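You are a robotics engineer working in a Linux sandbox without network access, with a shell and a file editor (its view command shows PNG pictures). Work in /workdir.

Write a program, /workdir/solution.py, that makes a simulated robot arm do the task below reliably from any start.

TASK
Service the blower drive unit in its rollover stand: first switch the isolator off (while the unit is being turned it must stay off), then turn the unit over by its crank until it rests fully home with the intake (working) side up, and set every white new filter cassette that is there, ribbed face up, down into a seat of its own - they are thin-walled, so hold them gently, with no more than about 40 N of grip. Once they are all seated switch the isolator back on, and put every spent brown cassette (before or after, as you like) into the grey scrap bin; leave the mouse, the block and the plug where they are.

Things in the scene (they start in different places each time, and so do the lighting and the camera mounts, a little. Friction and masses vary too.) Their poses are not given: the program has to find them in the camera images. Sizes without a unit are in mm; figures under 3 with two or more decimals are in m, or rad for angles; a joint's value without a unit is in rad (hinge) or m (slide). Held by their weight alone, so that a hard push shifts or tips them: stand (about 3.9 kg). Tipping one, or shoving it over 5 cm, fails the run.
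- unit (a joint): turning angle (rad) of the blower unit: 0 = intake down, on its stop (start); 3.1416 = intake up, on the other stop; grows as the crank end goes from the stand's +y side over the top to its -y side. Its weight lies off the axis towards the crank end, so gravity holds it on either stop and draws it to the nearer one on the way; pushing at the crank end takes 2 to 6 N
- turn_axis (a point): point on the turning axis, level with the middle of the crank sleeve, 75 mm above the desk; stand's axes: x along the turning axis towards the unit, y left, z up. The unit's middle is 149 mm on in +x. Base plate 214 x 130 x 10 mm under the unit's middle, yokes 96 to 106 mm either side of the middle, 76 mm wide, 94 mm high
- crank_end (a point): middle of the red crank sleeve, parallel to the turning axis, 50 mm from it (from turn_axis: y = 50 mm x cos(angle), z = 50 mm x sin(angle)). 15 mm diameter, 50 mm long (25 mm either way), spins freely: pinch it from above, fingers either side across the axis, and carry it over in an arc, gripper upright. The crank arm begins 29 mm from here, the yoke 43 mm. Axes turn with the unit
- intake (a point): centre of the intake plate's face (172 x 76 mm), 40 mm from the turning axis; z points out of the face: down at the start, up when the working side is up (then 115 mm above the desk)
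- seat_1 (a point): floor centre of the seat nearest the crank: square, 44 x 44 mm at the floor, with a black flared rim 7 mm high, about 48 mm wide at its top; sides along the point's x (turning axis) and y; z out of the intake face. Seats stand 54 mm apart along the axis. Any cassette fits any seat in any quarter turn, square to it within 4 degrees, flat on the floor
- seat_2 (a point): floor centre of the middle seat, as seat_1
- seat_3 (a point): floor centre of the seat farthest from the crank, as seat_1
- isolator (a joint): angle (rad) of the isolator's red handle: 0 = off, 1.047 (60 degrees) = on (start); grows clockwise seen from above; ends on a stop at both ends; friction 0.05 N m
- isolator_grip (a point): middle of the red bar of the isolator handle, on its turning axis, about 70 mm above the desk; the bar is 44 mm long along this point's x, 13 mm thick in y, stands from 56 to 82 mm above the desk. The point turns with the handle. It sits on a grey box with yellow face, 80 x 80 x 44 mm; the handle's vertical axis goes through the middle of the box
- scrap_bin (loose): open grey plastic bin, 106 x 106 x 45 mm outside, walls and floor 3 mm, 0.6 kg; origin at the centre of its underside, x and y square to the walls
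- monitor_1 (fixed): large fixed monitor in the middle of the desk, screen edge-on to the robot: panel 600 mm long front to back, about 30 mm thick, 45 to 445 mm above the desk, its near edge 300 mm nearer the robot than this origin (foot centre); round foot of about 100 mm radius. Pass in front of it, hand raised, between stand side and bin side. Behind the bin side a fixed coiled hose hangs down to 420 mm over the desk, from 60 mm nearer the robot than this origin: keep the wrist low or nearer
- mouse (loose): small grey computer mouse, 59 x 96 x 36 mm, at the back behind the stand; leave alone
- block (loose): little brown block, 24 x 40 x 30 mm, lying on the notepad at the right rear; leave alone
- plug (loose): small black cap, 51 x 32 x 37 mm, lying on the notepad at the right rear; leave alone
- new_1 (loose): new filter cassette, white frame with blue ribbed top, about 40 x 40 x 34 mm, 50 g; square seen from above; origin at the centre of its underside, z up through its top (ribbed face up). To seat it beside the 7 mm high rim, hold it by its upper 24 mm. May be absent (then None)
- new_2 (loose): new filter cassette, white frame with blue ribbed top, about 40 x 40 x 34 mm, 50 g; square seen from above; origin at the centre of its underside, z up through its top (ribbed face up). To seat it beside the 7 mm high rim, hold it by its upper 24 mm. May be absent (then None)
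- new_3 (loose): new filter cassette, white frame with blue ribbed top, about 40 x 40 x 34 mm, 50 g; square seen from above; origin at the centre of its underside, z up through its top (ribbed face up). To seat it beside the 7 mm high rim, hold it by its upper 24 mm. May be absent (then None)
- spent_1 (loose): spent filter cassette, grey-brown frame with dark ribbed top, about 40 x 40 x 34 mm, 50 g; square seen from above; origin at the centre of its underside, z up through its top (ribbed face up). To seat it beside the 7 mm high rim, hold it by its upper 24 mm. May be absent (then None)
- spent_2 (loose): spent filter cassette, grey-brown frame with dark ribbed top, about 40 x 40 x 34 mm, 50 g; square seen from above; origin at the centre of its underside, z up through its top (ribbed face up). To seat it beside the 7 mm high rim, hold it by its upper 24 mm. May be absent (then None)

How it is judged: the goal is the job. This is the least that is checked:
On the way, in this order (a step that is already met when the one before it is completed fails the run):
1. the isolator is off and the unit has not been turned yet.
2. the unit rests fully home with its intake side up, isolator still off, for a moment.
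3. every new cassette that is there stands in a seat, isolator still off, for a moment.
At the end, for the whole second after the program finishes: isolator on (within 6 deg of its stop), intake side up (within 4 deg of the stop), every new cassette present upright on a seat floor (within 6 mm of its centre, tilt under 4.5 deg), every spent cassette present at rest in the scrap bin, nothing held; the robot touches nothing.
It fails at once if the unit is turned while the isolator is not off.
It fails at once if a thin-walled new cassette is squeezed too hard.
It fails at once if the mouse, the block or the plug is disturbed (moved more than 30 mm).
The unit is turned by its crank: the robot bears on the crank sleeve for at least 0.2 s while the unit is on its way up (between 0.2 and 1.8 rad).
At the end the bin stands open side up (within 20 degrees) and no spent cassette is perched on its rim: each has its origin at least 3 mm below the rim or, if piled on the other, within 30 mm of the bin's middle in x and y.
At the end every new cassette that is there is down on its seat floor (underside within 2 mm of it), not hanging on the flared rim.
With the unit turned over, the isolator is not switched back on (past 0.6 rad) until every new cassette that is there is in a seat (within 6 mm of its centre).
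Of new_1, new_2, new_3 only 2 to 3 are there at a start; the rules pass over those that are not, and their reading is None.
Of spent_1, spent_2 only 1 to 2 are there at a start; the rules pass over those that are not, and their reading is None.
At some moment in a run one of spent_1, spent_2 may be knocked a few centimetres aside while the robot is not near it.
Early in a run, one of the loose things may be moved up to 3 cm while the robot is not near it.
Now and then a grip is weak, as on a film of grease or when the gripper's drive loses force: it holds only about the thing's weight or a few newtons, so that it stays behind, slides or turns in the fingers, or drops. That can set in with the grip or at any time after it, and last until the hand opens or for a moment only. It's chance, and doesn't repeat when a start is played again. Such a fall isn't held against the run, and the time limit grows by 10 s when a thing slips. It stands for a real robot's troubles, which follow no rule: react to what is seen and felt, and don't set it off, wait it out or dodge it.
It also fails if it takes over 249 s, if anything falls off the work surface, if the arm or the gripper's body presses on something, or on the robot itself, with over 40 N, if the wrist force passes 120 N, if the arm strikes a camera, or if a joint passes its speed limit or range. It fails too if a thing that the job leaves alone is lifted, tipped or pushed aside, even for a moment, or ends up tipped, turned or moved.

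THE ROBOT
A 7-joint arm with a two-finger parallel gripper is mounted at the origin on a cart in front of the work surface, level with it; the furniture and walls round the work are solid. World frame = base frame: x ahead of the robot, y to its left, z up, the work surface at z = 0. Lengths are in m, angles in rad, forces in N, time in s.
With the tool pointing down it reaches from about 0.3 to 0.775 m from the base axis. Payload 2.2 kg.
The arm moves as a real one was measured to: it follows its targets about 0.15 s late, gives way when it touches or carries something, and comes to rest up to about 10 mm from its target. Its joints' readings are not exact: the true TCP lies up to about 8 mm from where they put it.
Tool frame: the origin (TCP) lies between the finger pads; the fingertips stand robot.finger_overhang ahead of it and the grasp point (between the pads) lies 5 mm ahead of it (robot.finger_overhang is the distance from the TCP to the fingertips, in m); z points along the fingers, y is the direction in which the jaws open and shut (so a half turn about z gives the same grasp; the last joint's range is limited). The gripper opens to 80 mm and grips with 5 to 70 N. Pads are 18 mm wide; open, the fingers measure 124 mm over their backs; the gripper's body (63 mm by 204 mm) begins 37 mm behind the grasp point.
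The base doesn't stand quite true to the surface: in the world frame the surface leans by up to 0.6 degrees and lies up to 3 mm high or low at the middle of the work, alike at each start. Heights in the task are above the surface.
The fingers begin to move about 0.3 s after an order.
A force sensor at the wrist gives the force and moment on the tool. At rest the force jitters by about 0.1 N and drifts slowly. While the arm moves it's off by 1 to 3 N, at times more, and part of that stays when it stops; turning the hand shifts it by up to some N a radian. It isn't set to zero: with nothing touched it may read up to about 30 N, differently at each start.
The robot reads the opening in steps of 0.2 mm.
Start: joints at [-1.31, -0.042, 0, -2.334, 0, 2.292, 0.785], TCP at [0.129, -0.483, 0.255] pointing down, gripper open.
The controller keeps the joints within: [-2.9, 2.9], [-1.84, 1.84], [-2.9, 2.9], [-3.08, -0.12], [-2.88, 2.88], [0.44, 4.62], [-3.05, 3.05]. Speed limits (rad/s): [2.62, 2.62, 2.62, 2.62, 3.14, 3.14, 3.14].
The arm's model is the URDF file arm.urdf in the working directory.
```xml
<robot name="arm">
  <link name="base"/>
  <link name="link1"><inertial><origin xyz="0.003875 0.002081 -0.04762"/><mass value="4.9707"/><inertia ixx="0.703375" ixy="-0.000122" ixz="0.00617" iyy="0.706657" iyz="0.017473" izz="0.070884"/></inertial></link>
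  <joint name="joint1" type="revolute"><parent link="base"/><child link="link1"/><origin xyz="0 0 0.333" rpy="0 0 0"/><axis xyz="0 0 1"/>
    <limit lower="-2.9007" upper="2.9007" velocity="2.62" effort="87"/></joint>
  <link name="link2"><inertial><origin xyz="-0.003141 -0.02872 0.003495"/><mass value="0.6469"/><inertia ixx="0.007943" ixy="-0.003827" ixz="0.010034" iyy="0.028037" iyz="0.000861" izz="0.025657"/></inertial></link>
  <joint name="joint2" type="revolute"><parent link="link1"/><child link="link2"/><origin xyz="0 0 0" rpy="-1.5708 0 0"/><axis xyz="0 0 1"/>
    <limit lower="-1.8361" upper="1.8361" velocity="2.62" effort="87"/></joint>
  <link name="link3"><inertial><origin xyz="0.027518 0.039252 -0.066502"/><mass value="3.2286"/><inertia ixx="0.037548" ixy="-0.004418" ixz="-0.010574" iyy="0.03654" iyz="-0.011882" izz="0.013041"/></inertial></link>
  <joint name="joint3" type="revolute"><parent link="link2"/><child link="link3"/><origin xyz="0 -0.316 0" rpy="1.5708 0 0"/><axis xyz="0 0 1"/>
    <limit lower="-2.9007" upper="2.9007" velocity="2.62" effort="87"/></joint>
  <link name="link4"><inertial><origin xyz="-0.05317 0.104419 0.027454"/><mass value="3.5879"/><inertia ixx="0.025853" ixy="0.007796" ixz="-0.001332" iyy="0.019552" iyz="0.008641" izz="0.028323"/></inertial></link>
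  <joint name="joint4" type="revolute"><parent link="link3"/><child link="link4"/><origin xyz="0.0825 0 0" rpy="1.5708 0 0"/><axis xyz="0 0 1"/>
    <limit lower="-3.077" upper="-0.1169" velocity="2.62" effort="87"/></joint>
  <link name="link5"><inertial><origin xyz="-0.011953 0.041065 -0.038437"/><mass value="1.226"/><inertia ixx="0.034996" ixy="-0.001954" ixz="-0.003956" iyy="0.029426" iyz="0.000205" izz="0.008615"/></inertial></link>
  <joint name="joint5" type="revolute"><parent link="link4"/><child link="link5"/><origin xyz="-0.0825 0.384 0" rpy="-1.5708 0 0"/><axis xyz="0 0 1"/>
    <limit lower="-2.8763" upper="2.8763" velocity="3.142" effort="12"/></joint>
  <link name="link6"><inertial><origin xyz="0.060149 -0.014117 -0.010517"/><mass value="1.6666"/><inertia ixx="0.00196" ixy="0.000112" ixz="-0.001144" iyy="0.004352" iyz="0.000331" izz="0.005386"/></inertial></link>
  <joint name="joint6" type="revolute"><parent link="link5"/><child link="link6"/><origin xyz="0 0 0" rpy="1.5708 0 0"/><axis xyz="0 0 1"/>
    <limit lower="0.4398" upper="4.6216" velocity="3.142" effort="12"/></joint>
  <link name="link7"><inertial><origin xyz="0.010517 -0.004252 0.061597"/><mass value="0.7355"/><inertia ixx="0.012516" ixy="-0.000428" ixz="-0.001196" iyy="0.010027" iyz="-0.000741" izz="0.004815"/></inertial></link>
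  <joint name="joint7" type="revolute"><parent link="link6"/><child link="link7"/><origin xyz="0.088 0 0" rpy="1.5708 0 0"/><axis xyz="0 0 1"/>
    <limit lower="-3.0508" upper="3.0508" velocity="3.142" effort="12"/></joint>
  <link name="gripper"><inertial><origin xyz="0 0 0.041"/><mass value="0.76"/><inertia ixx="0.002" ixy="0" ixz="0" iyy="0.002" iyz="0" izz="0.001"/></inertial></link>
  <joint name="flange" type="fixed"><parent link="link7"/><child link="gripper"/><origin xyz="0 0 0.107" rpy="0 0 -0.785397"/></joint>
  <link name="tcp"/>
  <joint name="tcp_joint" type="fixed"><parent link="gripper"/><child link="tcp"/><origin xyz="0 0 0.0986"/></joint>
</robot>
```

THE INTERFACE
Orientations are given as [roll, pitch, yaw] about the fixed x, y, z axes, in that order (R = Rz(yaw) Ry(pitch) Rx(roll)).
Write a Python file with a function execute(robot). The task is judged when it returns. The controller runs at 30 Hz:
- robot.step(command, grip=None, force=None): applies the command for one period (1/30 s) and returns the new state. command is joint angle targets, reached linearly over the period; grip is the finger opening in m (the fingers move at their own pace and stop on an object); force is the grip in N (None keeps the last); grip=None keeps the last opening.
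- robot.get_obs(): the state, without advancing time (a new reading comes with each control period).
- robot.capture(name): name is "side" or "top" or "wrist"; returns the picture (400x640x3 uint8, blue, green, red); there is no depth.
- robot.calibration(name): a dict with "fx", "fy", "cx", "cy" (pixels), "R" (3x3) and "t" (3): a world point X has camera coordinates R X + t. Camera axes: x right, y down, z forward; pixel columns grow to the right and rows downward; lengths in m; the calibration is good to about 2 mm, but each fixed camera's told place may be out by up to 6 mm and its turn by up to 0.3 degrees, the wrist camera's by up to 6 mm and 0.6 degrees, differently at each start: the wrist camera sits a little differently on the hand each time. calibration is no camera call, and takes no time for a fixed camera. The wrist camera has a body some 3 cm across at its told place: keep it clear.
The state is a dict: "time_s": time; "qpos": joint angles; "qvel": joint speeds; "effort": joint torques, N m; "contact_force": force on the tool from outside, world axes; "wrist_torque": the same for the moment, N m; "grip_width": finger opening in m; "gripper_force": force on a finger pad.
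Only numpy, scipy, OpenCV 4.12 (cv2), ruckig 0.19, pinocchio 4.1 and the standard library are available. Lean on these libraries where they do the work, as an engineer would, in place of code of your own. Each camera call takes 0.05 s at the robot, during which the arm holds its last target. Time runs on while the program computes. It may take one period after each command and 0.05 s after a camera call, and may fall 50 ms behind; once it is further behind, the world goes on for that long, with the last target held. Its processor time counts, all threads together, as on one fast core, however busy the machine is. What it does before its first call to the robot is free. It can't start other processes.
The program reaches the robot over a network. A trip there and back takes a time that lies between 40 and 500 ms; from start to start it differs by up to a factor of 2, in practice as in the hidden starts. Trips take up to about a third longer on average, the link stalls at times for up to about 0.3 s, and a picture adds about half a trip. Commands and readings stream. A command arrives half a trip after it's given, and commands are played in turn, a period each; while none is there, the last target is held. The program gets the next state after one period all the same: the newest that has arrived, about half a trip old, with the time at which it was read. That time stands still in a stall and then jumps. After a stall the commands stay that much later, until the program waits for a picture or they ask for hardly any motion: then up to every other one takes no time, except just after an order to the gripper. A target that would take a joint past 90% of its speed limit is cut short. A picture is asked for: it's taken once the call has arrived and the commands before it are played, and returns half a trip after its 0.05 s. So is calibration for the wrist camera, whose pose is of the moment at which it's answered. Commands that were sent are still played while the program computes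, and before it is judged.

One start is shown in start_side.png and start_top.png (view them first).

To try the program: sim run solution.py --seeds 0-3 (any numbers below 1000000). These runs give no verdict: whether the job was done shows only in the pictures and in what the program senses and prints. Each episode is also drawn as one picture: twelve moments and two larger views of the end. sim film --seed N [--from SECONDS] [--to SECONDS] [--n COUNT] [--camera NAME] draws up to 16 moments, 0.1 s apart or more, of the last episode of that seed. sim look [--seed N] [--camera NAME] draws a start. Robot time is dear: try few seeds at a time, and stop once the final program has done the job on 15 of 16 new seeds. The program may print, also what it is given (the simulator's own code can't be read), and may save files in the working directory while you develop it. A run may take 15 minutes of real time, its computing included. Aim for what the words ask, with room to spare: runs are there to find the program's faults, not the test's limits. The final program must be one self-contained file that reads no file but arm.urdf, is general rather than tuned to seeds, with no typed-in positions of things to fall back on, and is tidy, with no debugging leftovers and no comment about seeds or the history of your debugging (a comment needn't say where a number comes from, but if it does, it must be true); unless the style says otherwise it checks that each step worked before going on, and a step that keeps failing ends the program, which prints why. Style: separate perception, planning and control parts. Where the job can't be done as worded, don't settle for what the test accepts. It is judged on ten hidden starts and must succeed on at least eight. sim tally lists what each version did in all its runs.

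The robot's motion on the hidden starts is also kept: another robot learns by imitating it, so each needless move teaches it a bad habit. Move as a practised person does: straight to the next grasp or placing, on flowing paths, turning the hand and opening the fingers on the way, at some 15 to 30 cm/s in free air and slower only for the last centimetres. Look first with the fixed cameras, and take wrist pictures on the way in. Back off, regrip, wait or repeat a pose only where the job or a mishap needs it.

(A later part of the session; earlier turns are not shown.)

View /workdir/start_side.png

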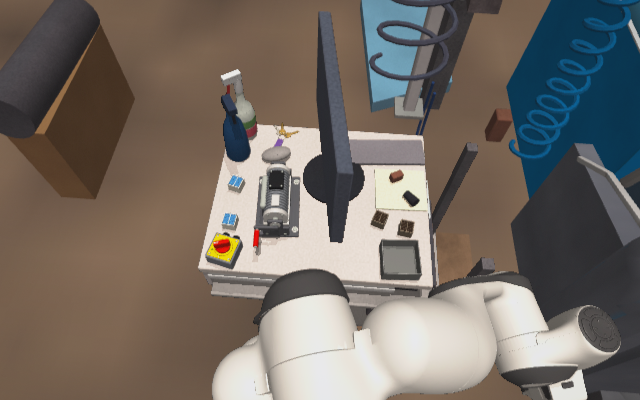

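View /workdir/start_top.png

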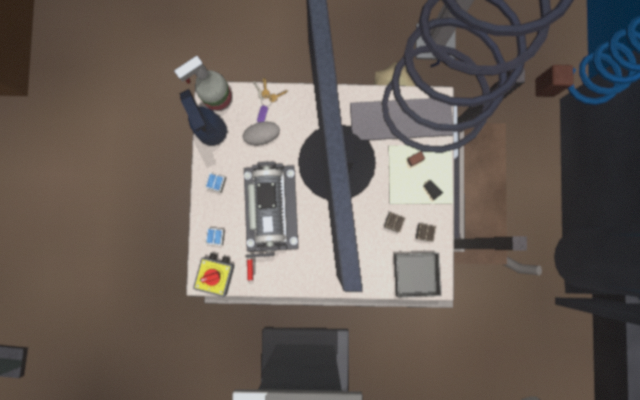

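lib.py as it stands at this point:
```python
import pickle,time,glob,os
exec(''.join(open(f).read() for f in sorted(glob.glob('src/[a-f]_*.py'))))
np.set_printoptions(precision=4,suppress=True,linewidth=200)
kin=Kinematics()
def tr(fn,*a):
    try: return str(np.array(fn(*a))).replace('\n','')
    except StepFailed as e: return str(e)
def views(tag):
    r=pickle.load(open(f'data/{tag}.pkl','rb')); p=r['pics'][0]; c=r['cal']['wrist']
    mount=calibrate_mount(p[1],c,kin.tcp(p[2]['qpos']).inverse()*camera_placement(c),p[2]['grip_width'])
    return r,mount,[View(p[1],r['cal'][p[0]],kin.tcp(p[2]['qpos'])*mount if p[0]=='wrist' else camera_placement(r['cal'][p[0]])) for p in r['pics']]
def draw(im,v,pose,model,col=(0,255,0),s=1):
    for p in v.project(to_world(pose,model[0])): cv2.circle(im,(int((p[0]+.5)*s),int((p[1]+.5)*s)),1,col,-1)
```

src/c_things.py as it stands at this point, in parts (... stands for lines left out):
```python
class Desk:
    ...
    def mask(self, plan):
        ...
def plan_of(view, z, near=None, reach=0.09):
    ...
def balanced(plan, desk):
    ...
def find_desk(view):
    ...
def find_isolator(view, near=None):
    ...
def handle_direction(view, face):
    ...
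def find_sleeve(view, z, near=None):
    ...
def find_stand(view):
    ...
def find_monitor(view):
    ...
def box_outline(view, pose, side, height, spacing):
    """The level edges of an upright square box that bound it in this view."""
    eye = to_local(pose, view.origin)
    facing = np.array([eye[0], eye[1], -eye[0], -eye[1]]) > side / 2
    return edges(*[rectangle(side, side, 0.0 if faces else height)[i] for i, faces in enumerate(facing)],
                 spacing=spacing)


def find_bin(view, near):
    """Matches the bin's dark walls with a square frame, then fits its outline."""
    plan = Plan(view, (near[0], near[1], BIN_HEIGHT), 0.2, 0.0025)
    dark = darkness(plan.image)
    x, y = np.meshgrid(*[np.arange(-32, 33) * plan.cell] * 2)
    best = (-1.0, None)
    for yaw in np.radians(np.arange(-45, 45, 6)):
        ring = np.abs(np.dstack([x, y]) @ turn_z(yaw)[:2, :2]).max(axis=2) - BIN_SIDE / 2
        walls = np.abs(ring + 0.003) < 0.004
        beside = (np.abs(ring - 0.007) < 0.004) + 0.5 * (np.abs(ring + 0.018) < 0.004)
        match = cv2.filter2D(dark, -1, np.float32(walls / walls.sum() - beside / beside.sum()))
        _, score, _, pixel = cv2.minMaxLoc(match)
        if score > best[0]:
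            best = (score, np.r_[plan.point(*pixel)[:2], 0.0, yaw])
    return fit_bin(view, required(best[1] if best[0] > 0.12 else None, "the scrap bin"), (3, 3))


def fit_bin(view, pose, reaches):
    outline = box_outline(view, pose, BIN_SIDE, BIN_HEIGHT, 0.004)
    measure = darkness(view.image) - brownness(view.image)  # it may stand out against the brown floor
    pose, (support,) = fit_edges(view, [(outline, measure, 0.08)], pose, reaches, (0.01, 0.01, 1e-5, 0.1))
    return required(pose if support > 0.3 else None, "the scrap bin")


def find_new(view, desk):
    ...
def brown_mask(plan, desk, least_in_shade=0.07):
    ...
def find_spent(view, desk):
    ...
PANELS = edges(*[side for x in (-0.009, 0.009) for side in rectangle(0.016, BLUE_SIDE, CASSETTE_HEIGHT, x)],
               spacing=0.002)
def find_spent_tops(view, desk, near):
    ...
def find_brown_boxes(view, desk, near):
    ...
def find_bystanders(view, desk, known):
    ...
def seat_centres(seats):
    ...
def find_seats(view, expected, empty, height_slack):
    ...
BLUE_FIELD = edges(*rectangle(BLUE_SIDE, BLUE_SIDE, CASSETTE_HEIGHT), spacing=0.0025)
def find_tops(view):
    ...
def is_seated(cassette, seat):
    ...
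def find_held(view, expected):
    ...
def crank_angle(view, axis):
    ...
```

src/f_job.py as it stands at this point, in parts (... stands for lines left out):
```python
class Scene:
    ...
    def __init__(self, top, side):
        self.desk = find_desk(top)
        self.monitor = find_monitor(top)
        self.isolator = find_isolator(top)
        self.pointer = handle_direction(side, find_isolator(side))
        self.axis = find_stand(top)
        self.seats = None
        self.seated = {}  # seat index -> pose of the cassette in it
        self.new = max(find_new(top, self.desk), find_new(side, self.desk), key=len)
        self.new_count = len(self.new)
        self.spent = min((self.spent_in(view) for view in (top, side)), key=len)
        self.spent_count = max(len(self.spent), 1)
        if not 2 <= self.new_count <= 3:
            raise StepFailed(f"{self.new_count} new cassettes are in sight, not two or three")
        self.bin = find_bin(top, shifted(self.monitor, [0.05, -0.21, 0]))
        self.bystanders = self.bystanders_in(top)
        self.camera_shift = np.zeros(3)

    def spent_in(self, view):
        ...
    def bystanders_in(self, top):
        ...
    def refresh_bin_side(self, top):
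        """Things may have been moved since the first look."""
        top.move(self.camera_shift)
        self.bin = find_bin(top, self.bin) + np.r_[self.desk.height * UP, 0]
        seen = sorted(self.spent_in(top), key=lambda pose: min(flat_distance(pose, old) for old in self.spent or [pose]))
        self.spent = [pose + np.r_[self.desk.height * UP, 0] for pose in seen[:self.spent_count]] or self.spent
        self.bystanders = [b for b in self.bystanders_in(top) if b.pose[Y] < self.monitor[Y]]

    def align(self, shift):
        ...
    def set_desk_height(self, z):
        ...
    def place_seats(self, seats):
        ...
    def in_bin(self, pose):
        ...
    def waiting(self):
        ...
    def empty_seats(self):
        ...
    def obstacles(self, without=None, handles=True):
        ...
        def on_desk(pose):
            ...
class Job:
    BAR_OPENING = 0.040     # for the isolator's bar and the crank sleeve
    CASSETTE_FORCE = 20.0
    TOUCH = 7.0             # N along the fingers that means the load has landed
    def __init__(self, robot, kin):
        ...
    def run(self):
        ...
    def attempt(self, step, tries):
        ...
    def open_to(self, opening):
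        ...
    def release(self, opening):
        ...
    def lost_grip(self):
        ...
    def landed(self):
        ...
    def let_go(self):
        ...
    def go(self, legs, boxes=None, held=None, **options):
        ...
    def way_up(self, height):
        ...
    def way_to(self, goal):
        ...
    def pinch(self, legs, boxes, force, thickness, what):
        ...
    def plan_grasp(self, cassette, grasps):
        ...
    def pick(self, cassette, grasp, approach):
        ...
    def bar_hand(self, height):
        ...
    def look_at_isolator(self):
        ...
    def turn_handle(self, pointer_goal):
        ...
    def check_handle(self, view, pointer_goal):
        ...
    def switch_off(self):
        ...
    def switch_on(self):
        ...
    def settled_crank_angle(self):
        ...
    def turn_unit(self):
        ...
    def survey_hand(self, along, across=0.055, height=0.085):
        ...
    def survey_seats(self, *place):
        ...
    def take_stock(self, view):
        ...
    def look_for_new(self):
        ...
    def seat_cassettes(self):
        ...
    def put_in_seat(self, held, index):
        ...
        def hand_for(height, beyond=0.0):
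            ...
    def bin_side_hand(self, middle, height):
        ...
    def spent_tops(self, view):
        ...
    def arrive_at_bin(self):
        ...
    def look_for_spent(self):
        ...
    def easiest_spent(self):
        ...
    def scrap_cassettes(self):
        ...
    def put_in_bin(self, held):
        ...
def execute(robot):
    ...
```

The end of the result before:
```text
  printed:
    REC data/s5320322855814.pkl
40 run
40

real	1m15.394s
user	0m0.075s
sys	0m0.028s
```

```bash
cd /workdir && python - <<'E'
def sub(f,a,b):
    s=open(f).read(); assert s.count(a)==1,(f,a,s.count(a)); open(f,'w').write(s.replace(a,b))
f='src/c_things.py'
s=open(f).read()
a=s.index('def find_bin(view, near):'); b=s.index('def fit_bin(')
s=s[:a]+'''def find_bin(view, desk, monitor):
    """Matches the bin's dark walls with a square frame on the desk right of the monitor, then fits its outline."""
    plan = Plan(view, shifted(monitor, [0.05, -0.21, BIN_HEIGHT])[:3], 0.2, 0.0025)
    dark = darkness(plan.image)
    places = plan.corner + plan.cell * np.dstack([*np.indices(dark.shape)[::-1], 0 * dark])
    allowed = np.uint8(desk.mask(plan) & (to_local(monitor, places)[..., 1] < -BIN_SIDE))
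    x, y = np.meshgrid(*[np.arange(-32, 33) * plan.cell] * 2)
    best = (-1.0, None)
    for yaw in np.radians(np.arange(-45, 45, 6)):
        ring = np.abs(np.dstack([x, y]) @ turn_z(yaw)[:2, :2]).max(axis=2) - BIN_SIDE / 2
        walls = np.abs(ring + 0.003) < 0.004
        beside = (np.abs(ring - 0.007) < 0.004) + 0.5 * (np.abs(ring + 0.018) < 0.004)
        match = cv2.filter2D(dark, -1, np.float32(walls / walls.sum() - beside / beside.sum()))
        _, score, _, pixel = cv2.minMaxLoc(match, allowed)
        if score > best[0]:
            best = (score, np.r_[plan.point(*pixel)[:2], 0.0, yaw])
    print("  binscore", round(best[0], 2))  # DEBUG
    return fit_bin(view, required(best[1] if best[0] > 0.12 else None, "the scrap bin"), (3, 3))


'''+s[b:]
open(f,'w').write(s)
f='src/f_job.py'
sub(f,'find_bin(top, shifted(self.monitor, [0.05, -0.21, 0]))','find_bin(top, self.desk, self.monitor)')
sub(f,'find_bin(top, self.bin) + np.r_','find_bin(top, self.desk, self.monitor) + np.r_')
E
sed -i 's/shifted(monitor, \[0.05, -0.21, BIN_HEIGHT\])\[:3\]/np.r_[shifted(monitor, [0.05, -0.21, 0])[:2], BIN_HEIGHT]/' src/c_things.py
cat > t9.py <<'E'
from lib import *
import io,contextlib,traceback
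tiles=[]
for f in sorted(glob.glob('data/st_*.pkl')):
    d=pickle.load(open(f,'rb')); t=time.time()
    top,side=[View(*d[n],camera_placement(d[n][1])) for n in('top','side')]
    im=cv2.resize(top.image[60:330,170:490],None,fx=1.5,fy=1.5)
    try:
        c=d['wrist'][1]; told=kin.tcp(d['obs']['qpos']).inverse()*camera_placement(c); m=calibrate_mount(d['wrist'][0],c,told,d['obs']['grip_width'])
        o=io.StringIO()
        with contextlib.redirect_stdout(o): sc=Scene(top,side)
        print(f[8:11],'mnt',np.round(1000*(m.translation-told.translation),0),'iso',sc.isolator[:2].round(3),round(sc.pointer,2),round(wrap(sc.pointer+ISOLATOR_TRAVEL-sc.isolator[3],np.pi/2),2),'ax',sc.axis[[0,1,3]].round(3),'mon',sc.monitor[[0,1,3]].round(3),'bin',sc.bin[[0,1,3]].round(3),o.getvalue().split()[-1],'new',len(find_new(top,sc.desk)),len(find_new(side,sc.desk)),'sp',len(sc.spent_in(top)),len(sc.spent_in(side)),'by',len(sc.bystanders))
        def P(p): return tuple(((top.project(np.array(p[:3]))-[170,60])*1.5).astype(int))
        for p in sc.new: cv2.circle(im,P(p+[0,0,.034,0]),4,(0,0,255),-1)
        for p in sc.spent: cv2.circle(im,P(p+[0,0,.034,0]),4,(0,255,0),-1)
        for b in sc.bystanders: cv2.circle(im,P(b.pose),4,(0,255,255),-1)
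        cv2.polylines(im,[np.array([P(to_world(sc.bin,s[0])) for s in rectangle(BIN_SIDE,BIN_SIDE,BIN_HEIGHT)])],1,(0,255,0))
    except Exception as e: print(f,'FAIL',repr(e))
    cv2.putText(im,f[8:11],(5,15),0,.5,(0,255,0),1); tiles.append(im)
for k in (0,1): cv2.imwrite(f'pics/s{k}.png',np.vstack([np.hstack(tiles[i:i+4]) for i in range(20*k,20*k+20,4)]))
E
python t9.py
```

```text
100 mnt [ 4. -0.  0.] iso [0.425 0.203] 1.92 0.02 ax [0.452 0.062 0.034] mon [ 0.436 -0.113  0.136] bin [ 0.447 -0.28  -0.02 ] 0.42 new 2 2 sp 1 1 by 4
101 mnt [ 3. -1.  1.] iso [0.44  0.223] 2.22 0.01 ax [0.446 0.066 0.053] mon [ 0.439 -0.104  0.133] bin [ 0.438 -0.303  0.067] 0.48 new 2 2 sp 2 2 by 6
102 mnt [-1.  1. -6.] iso [0.427 0.227] 2.04 -0.05 ax [0.459 0.07  0.061] mon [ 0.444 -0.102  0.138] bin [ 0.451 -0.295 -0.019] 0.34 new 2 2 sp 1 2 by 4
103 mnt [ 3. -3. -1.] iso [0.439 0.232] 1.9 0.01 ax [0.447 0.081 0.034] mon [ 0.44  -0.094  0.14 ] bin [ 0.453 -0.288  0.095] 0.48 new 2 2 sp 2 2 by 6
104 mnt [3. 1. 1.] iso [0.425 0.209] 2.02 -0.0 ax [0.448 0.075 0.023] mon [ 0.434 -0.103  0.138] bin [ 0.431 -0.296 -0.027] 0.43 new 3 3 sp 1 1 by 5
105 mnt [-1. -5. -0.] iso [0.434 0.223] 2.11 0.02 ax [ 0.458  0.091 -0.014] mon [ 0.442 -0.096  0.134] bin [ 0.452 -0.271  0.029] 0.47 new 2 2 sp 2 2 by 7
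106 mnt [-1. -1.  2.] iso [0.435 0.206] 1.95 -0.14 ax [0.442 0.069 0.024] mon [ 0.435 -0.108  0.139] bin [ 0.439 -0.292  0.09 ] 0.38 new 2 2 sp 1 1 by 7
107 mnt [ 1. -2. -3.] iso [0.436 0.206] 1.9 -0.01 ax [0.451 0.063 0.075] mon [ 0.439 -0.107  0.132] bin [ 0.445 -0.29   0.098] 0.37 new 2 2 sp 1 1 by 7
108 mnt [ 5. -0. -4.] iso [0.43  0.209] 1.99 0.02 ax [0.452 0.062 0.055] mon [ 0.44  -0.108  0.134] bin [ 0.444 -0.3   -0.093] 0.41 new 3 3 sp 2 2 by 8
109 mnt [-1. -6. -0.] iso [0.433 0.213] 1.8 -0.02 ax [0.452 0.062 0.06 ] mon [ 0.435 -0.112  0.132] bin [ 0.438 -0.299 -0.013] 0.47 new 3 3 sp 1 1 by 9
110 mnt [ 4. -1.  2.] iso [0.41  0.216] 1.88 0.01 ax [0.439 0.066 0.075] mon [ 0.429 -0.105  0.135] bin [ 0.423 -0.275 -0.041] 0.23 new 3 3 sp 1 1 by 3
111 mnt [ 2. -1.  0.] iso [0.436 0.208] 1.83 -0.02 ax [0.446 0.057 0.071] mon [ 0.438 -0.108  0.134] bin [ 0.451 -0.284  0.052] 0.46 new 3 3 sp 1 1 by 7
112 mnt [-0. -4.  0.] iso [0.431 0.224] 2.04 -0.05 ax [0.448 0.083 0.01 ] mon [ 0.439 -0.099  0.138] bin [ 0.452 -0.278  0.017] 0.42 new 2 2 sp 1 1 by 7
113 mnt [-5. -1. -1.] iso [0.436 0.214] 1.82 -0.0 ax [ 0.452  0.089 -0.046] mon [ 0.445 -0.101  0.136] bin [ 0.456 -0.275  0.05 ] 0.43 new 3 3 sp 1 1 by 6
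114 mnt [ 3. -1. -4.] iso [0.416 0.21 ] 1.88 -0.02 ax [0.451 0.062 0.076] mon [ 0.43  -0.108  0.135] bin [ 0.432 -0.305  0.091] 0.42 new 3 3 sp 2 2 by 7
115 mnt [-1. -0. -8.] iso [0.437 0.217] 2.2 -0.0 ax [0.447 0.06  0.062] mon [ 0.436 -0.104  0.13 ] bin [ 0.446 -0.289 -0.059] 0.42 new 3 3 sp 1 1 by 5
116 mnt [-4.  2. -3.] iso [0.43  0.225] 2.15 -0.0 ax [0.443 0.071 0.066] mon [ 0.437 -0.099  0.132] bin [ 0.448 -0.272 -0.011] 0.44 new 3 3 sp 1 1 by 4
117 mnt [-1. -0. -6.] iso [0.423 0.22 ] 1.94 -0.02 ax [0.439 0.074 0.021] mon [ 0.435 -0.1    0.133] bin [ 0.437 -0.269 -0.029] 0.32 new 3 2 sp 2 2 by 5
118 mnt [-0.  1. -3.] iso [0.421 0.224] 2.43 0.05 ax [0.447 0.077 0.008] mon [ 0.436 -0.103  0.136] bin [ 0.436 -0.276 -0.017] 0.51 new 3 3 sp 2 2 by 8
119 mnt [ 6. -2.  2.] iso [0.428 0.233] 1.88 -0.01 ax [0.459 0.075 0.075] mon [ 0.439 -0.099  0.136] bin [ 0.447 -0.297  0.084] 0.44 new 2 2 sp 1 1 by 5
120 mnt [ 0.  2. -3.] iso [0.42  0.212] 1.99 -0.01 ax [0.456 0.055 0.066] mon [ 0.437 -0.11   0.136] bin [ 0.452 -0.31   0.046] 0.51 new 3 3 sp 2 2 by 6
121 mnt [-3. -4.  1.] iso [0.429 0.211] 2.27 0.02 ax [0.448 0.07  0.021] mon [ 0.433 -0.108  0.131] bin [ 0.452 -0.276 -0.03 ] 0.45 new 3 3 sp 2 2 by 3
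122 mnt [ 3. -2. -4.] iso [0.426 0.22 ] 2.01 0.05 ax [0.44  0.062 0.071] mon [ 0.434 -0.107  0.135] bin [ 0.434 -0.293  0.013] 0.36 new 3 3 sp 2 2 by 5
data/st_123.pkl FAIL StepFailed('cannot see the scrap bin')
124 mnt [ 5. -1. -3.] iso [0.443 0.226] 2.13 0.03 ax [0.465 0.066 0.034] mon [ 0.446 -0.104  0.135] bin [ 0.458 -0.274 -0.07 ] 0.4 new 3 3 sp 1 1 by 6
125 mnt [ 0. -3. -1.] iso [0.433 0.211] 2.36 0.0 ax [0.45  0.057 0.078] mon [ 0.435 -0.106  0.138] bin [ 0.444 -0.276 -0.017] 0.37 new 3 3 sp 2 2 by 6
126 mnt [ 2.  2. -1.] iso [0.424 0.208] 2.37 0.01 ax [0.443 0.065 0.076] mon [ 0.441 -0.107  0.138] bin [ 0.455 -0.279 -0.043] 0.42 new 3 3 sp 2 2 by 11
127 mnt [ 3.  1. -3.] iso [0.427 0.228] 2.18 0.0 ax [0.447 0.078 0.004] mon [ 0.437 -0.101  0.135] bin [ 0.447 -0.28   0.069] 0.42 new 2 2 sp 2 2 by 6
128 mnt [-4. -4. -2.] iso [0.435 0.227] 1.88 0.02 ax [0.458 0.064 0.06 ] mon [ 0.437 -0.106  0.142] bin [ 0.452 -0.296  0.033] 0.63 new 2 2 sp 2 2 by 5
129 mnt [ 3.  2. -3.] iso [0.425 0.208] 2.36 -0.02 ax [0.438 0.071 0.035] mon [ 0.436 -0.106  0.141] bin [ 0.435 -0.281  0.045] 0.49 new 3 3 sp 2 3 by 6
130 mnt [ 4. -5. -1.] iso [0.427 0.221] 2.18 -0.02 ax [0.458 0.075 0.05 ] mon [ 0.44  -0.101  0.14 ] bin [ 0.45  -0.295 -0.055] 0.45 new 3 3 sp 2 2 by 6
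131 mnt [-1.  2. -3.] iso [0.428 0.21 ] 1.85 -0.01 ax [ 0.445  0.076 -0.01 ] mon [ 0.438 -0.107  0.139] bin [ 0.445 -0.273 -0.096] 0.42 new 2 2 sp 1 1 by 6
132 mnt [-0. -3.  1.] iso [0.442 0.216] 2.32 -0.05 ax [0.448 0.06  0.059] mon [ 0.442 -0.11   0.139] bin [ 0.448 -0.306 -0.015] 0.42 new 3 3 sp 1 1 by 8
data/st_133.pkl FAIL StepFailed('4 new cassettes are in sight, not two or three')
data/st_134.pkl FAIL StepFailed('cannot see the monitor')
data/st_135.pkl FAIL StepFailed('cannot see the monitor')
136 mnt [-1.  4. -4.] iso [0.434 0.226] 1.87 0.02 ax [0.446 0.082 0.015] mon [ 0.441 -0.098  0.14 ] bin [ 0.457 -0.271  0.04 ] 0.39 new 2 2 sp 1 1 by 6
137 mnt [-5. -3. -2.] iso [0.432 0.227] 1.82 -0.01 ax [ 0.448  0.087 -0.028] mon [ 0.432 -0.102  0.137] bin [ 0.44  -0.282  0.043] 0.48 new 2 2 sp 1 1 by 7
138 mnt [-2.  6. -1.] iso [0.438 0.214] 1.88 -0.01 ax [0.453 0.056 0.071] mon [ 0.439 -0.11   0.139] bin [ 0.455 -0.304 -0.019] 0.46 new 2 2 sp 2 2 by 4
139 mnt [3. 1. 2.] iso [0.433 0.221] 2.16 0.07 ax [ 0.456  0.077 -0.013] mon [ 0.441 -0.108  0.138] bin [ 0.456 -0.279  0.091] 0.53 new 2 2 sp 1 1 by 5
```

View /workdir/pics/s1.png

View /workdir/pics/s0.png

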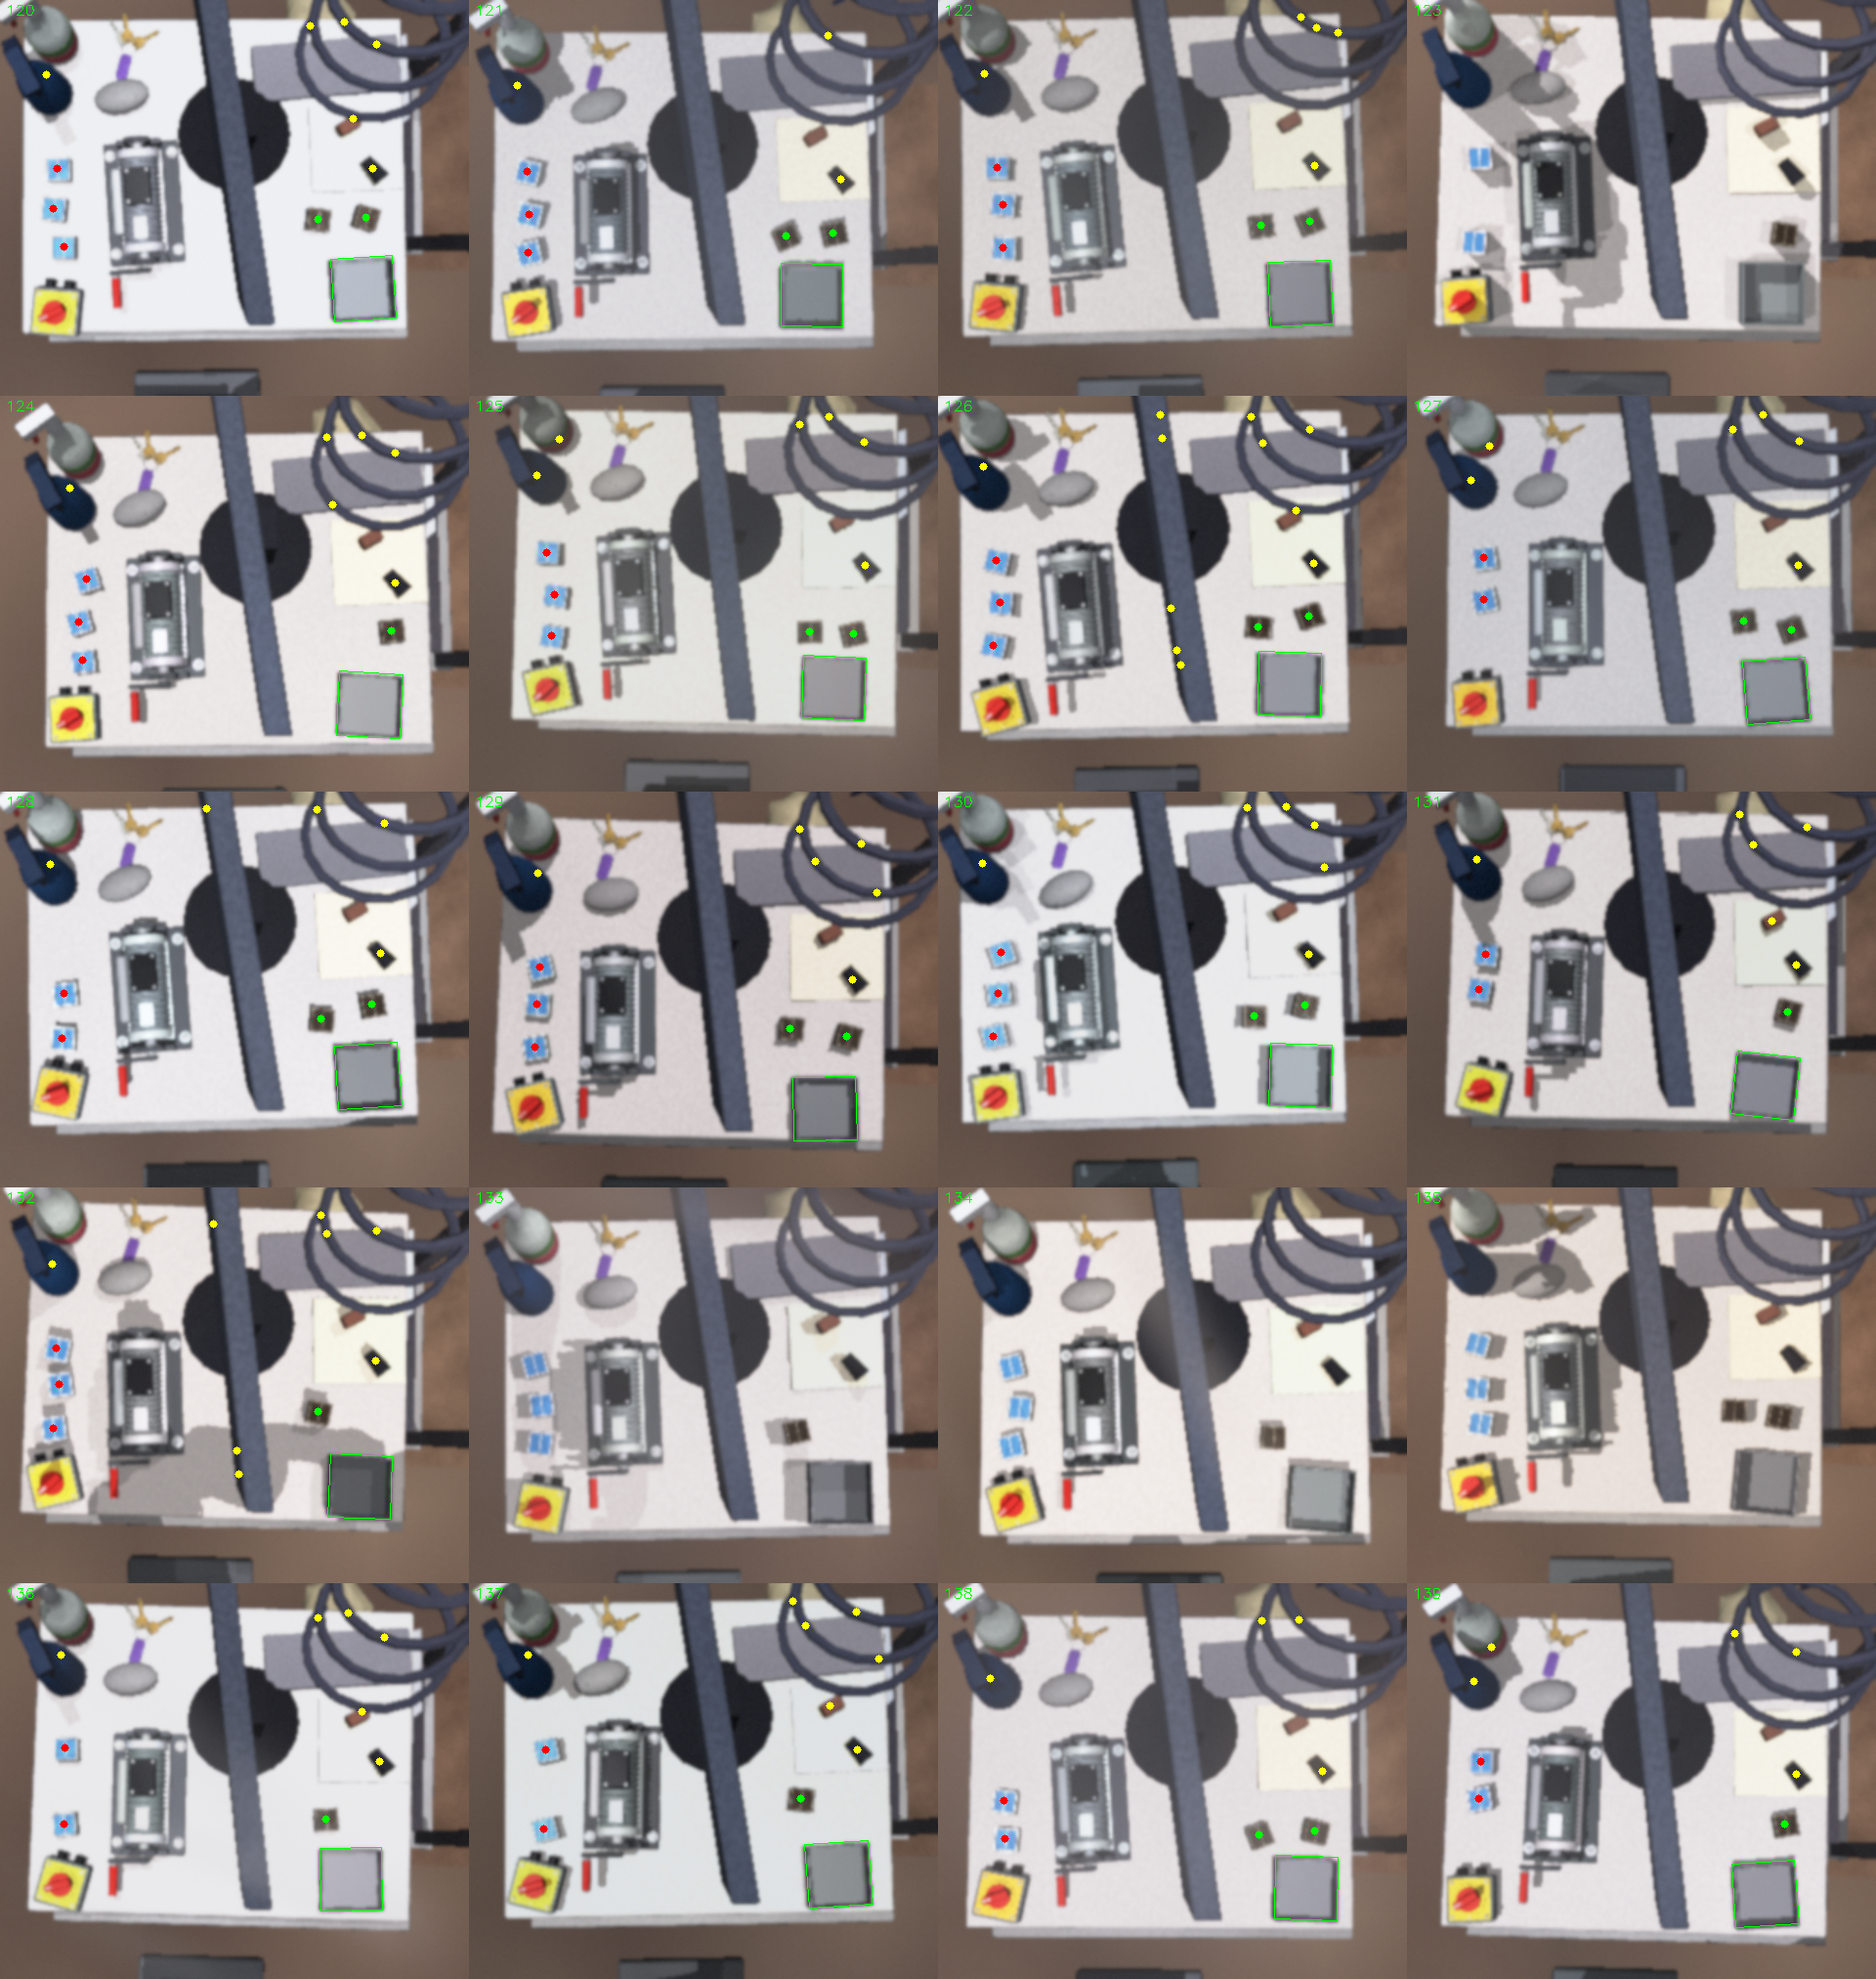

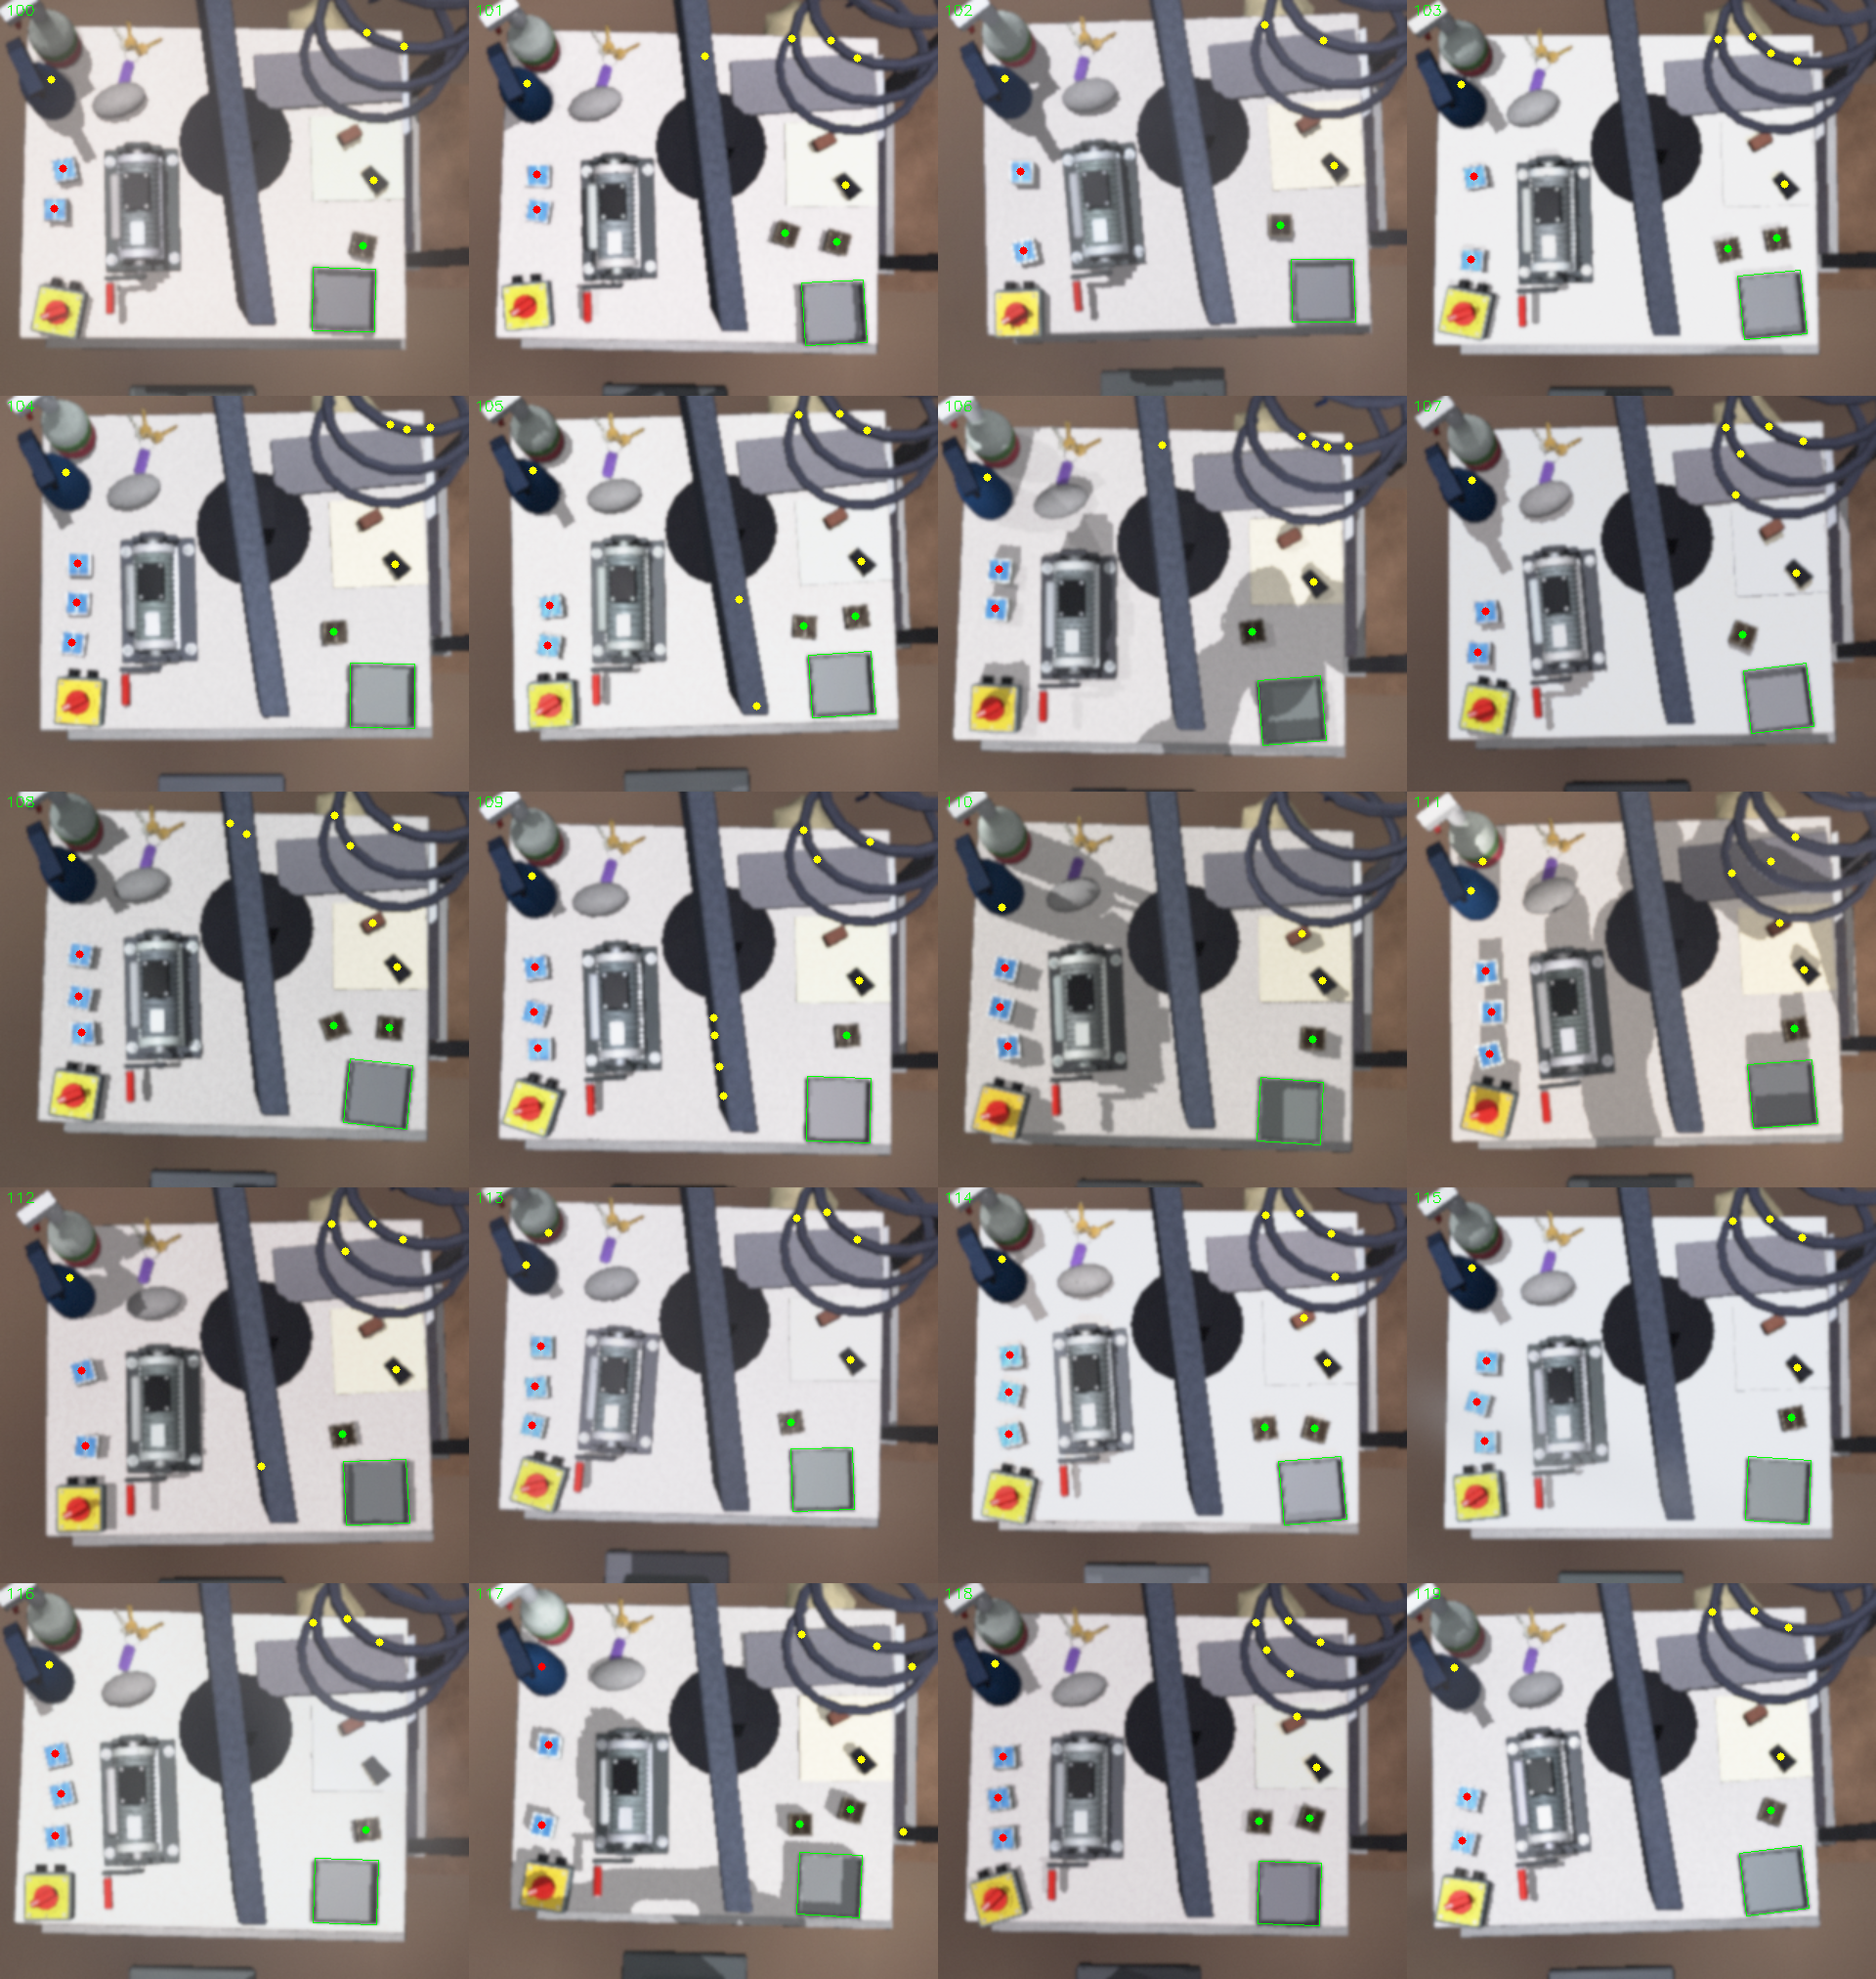

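```bash
cd /workdir && cat > t10.py <<'E'
from lib import *
def ld(n):
    d=pickle.load(open(f'data/st_{n}.pkl','rb')); return [View(*d[k],camera_placement(d[k][1])) for k in('top','side')]
if __name__=='__main__':
  rows=[]
  for n in (110,117,123,133,134,135):
    top,side=ld(n); desk=find_desk(top); row=[]
    for v in (top,side):
        im=v.image.copy(); cv2.polylines(im,[v.project(np.c_[desk.outline,np.zeros(4)]).astype(int)],1,(0,255,0))
        for p in find_new(v,desk): cv2.circle(im,tuple(v.project(p[:3]+.034*UP).astype(int)),2,(0,0,255),-1)
        row.append(cv2.resize(im[40:330,170:490],None,fx=1.5,fy=1.5,interpolation=cv2.INTER_CUBIC))
    rows.append(np.hstack(row))
  cv2.imwrite('pics/a.png',np.vstack([np.hstack(rows[i:i+2]) for i in (0,2,4)]))
E
python t10.py
```

View /workdir/pics/a.png

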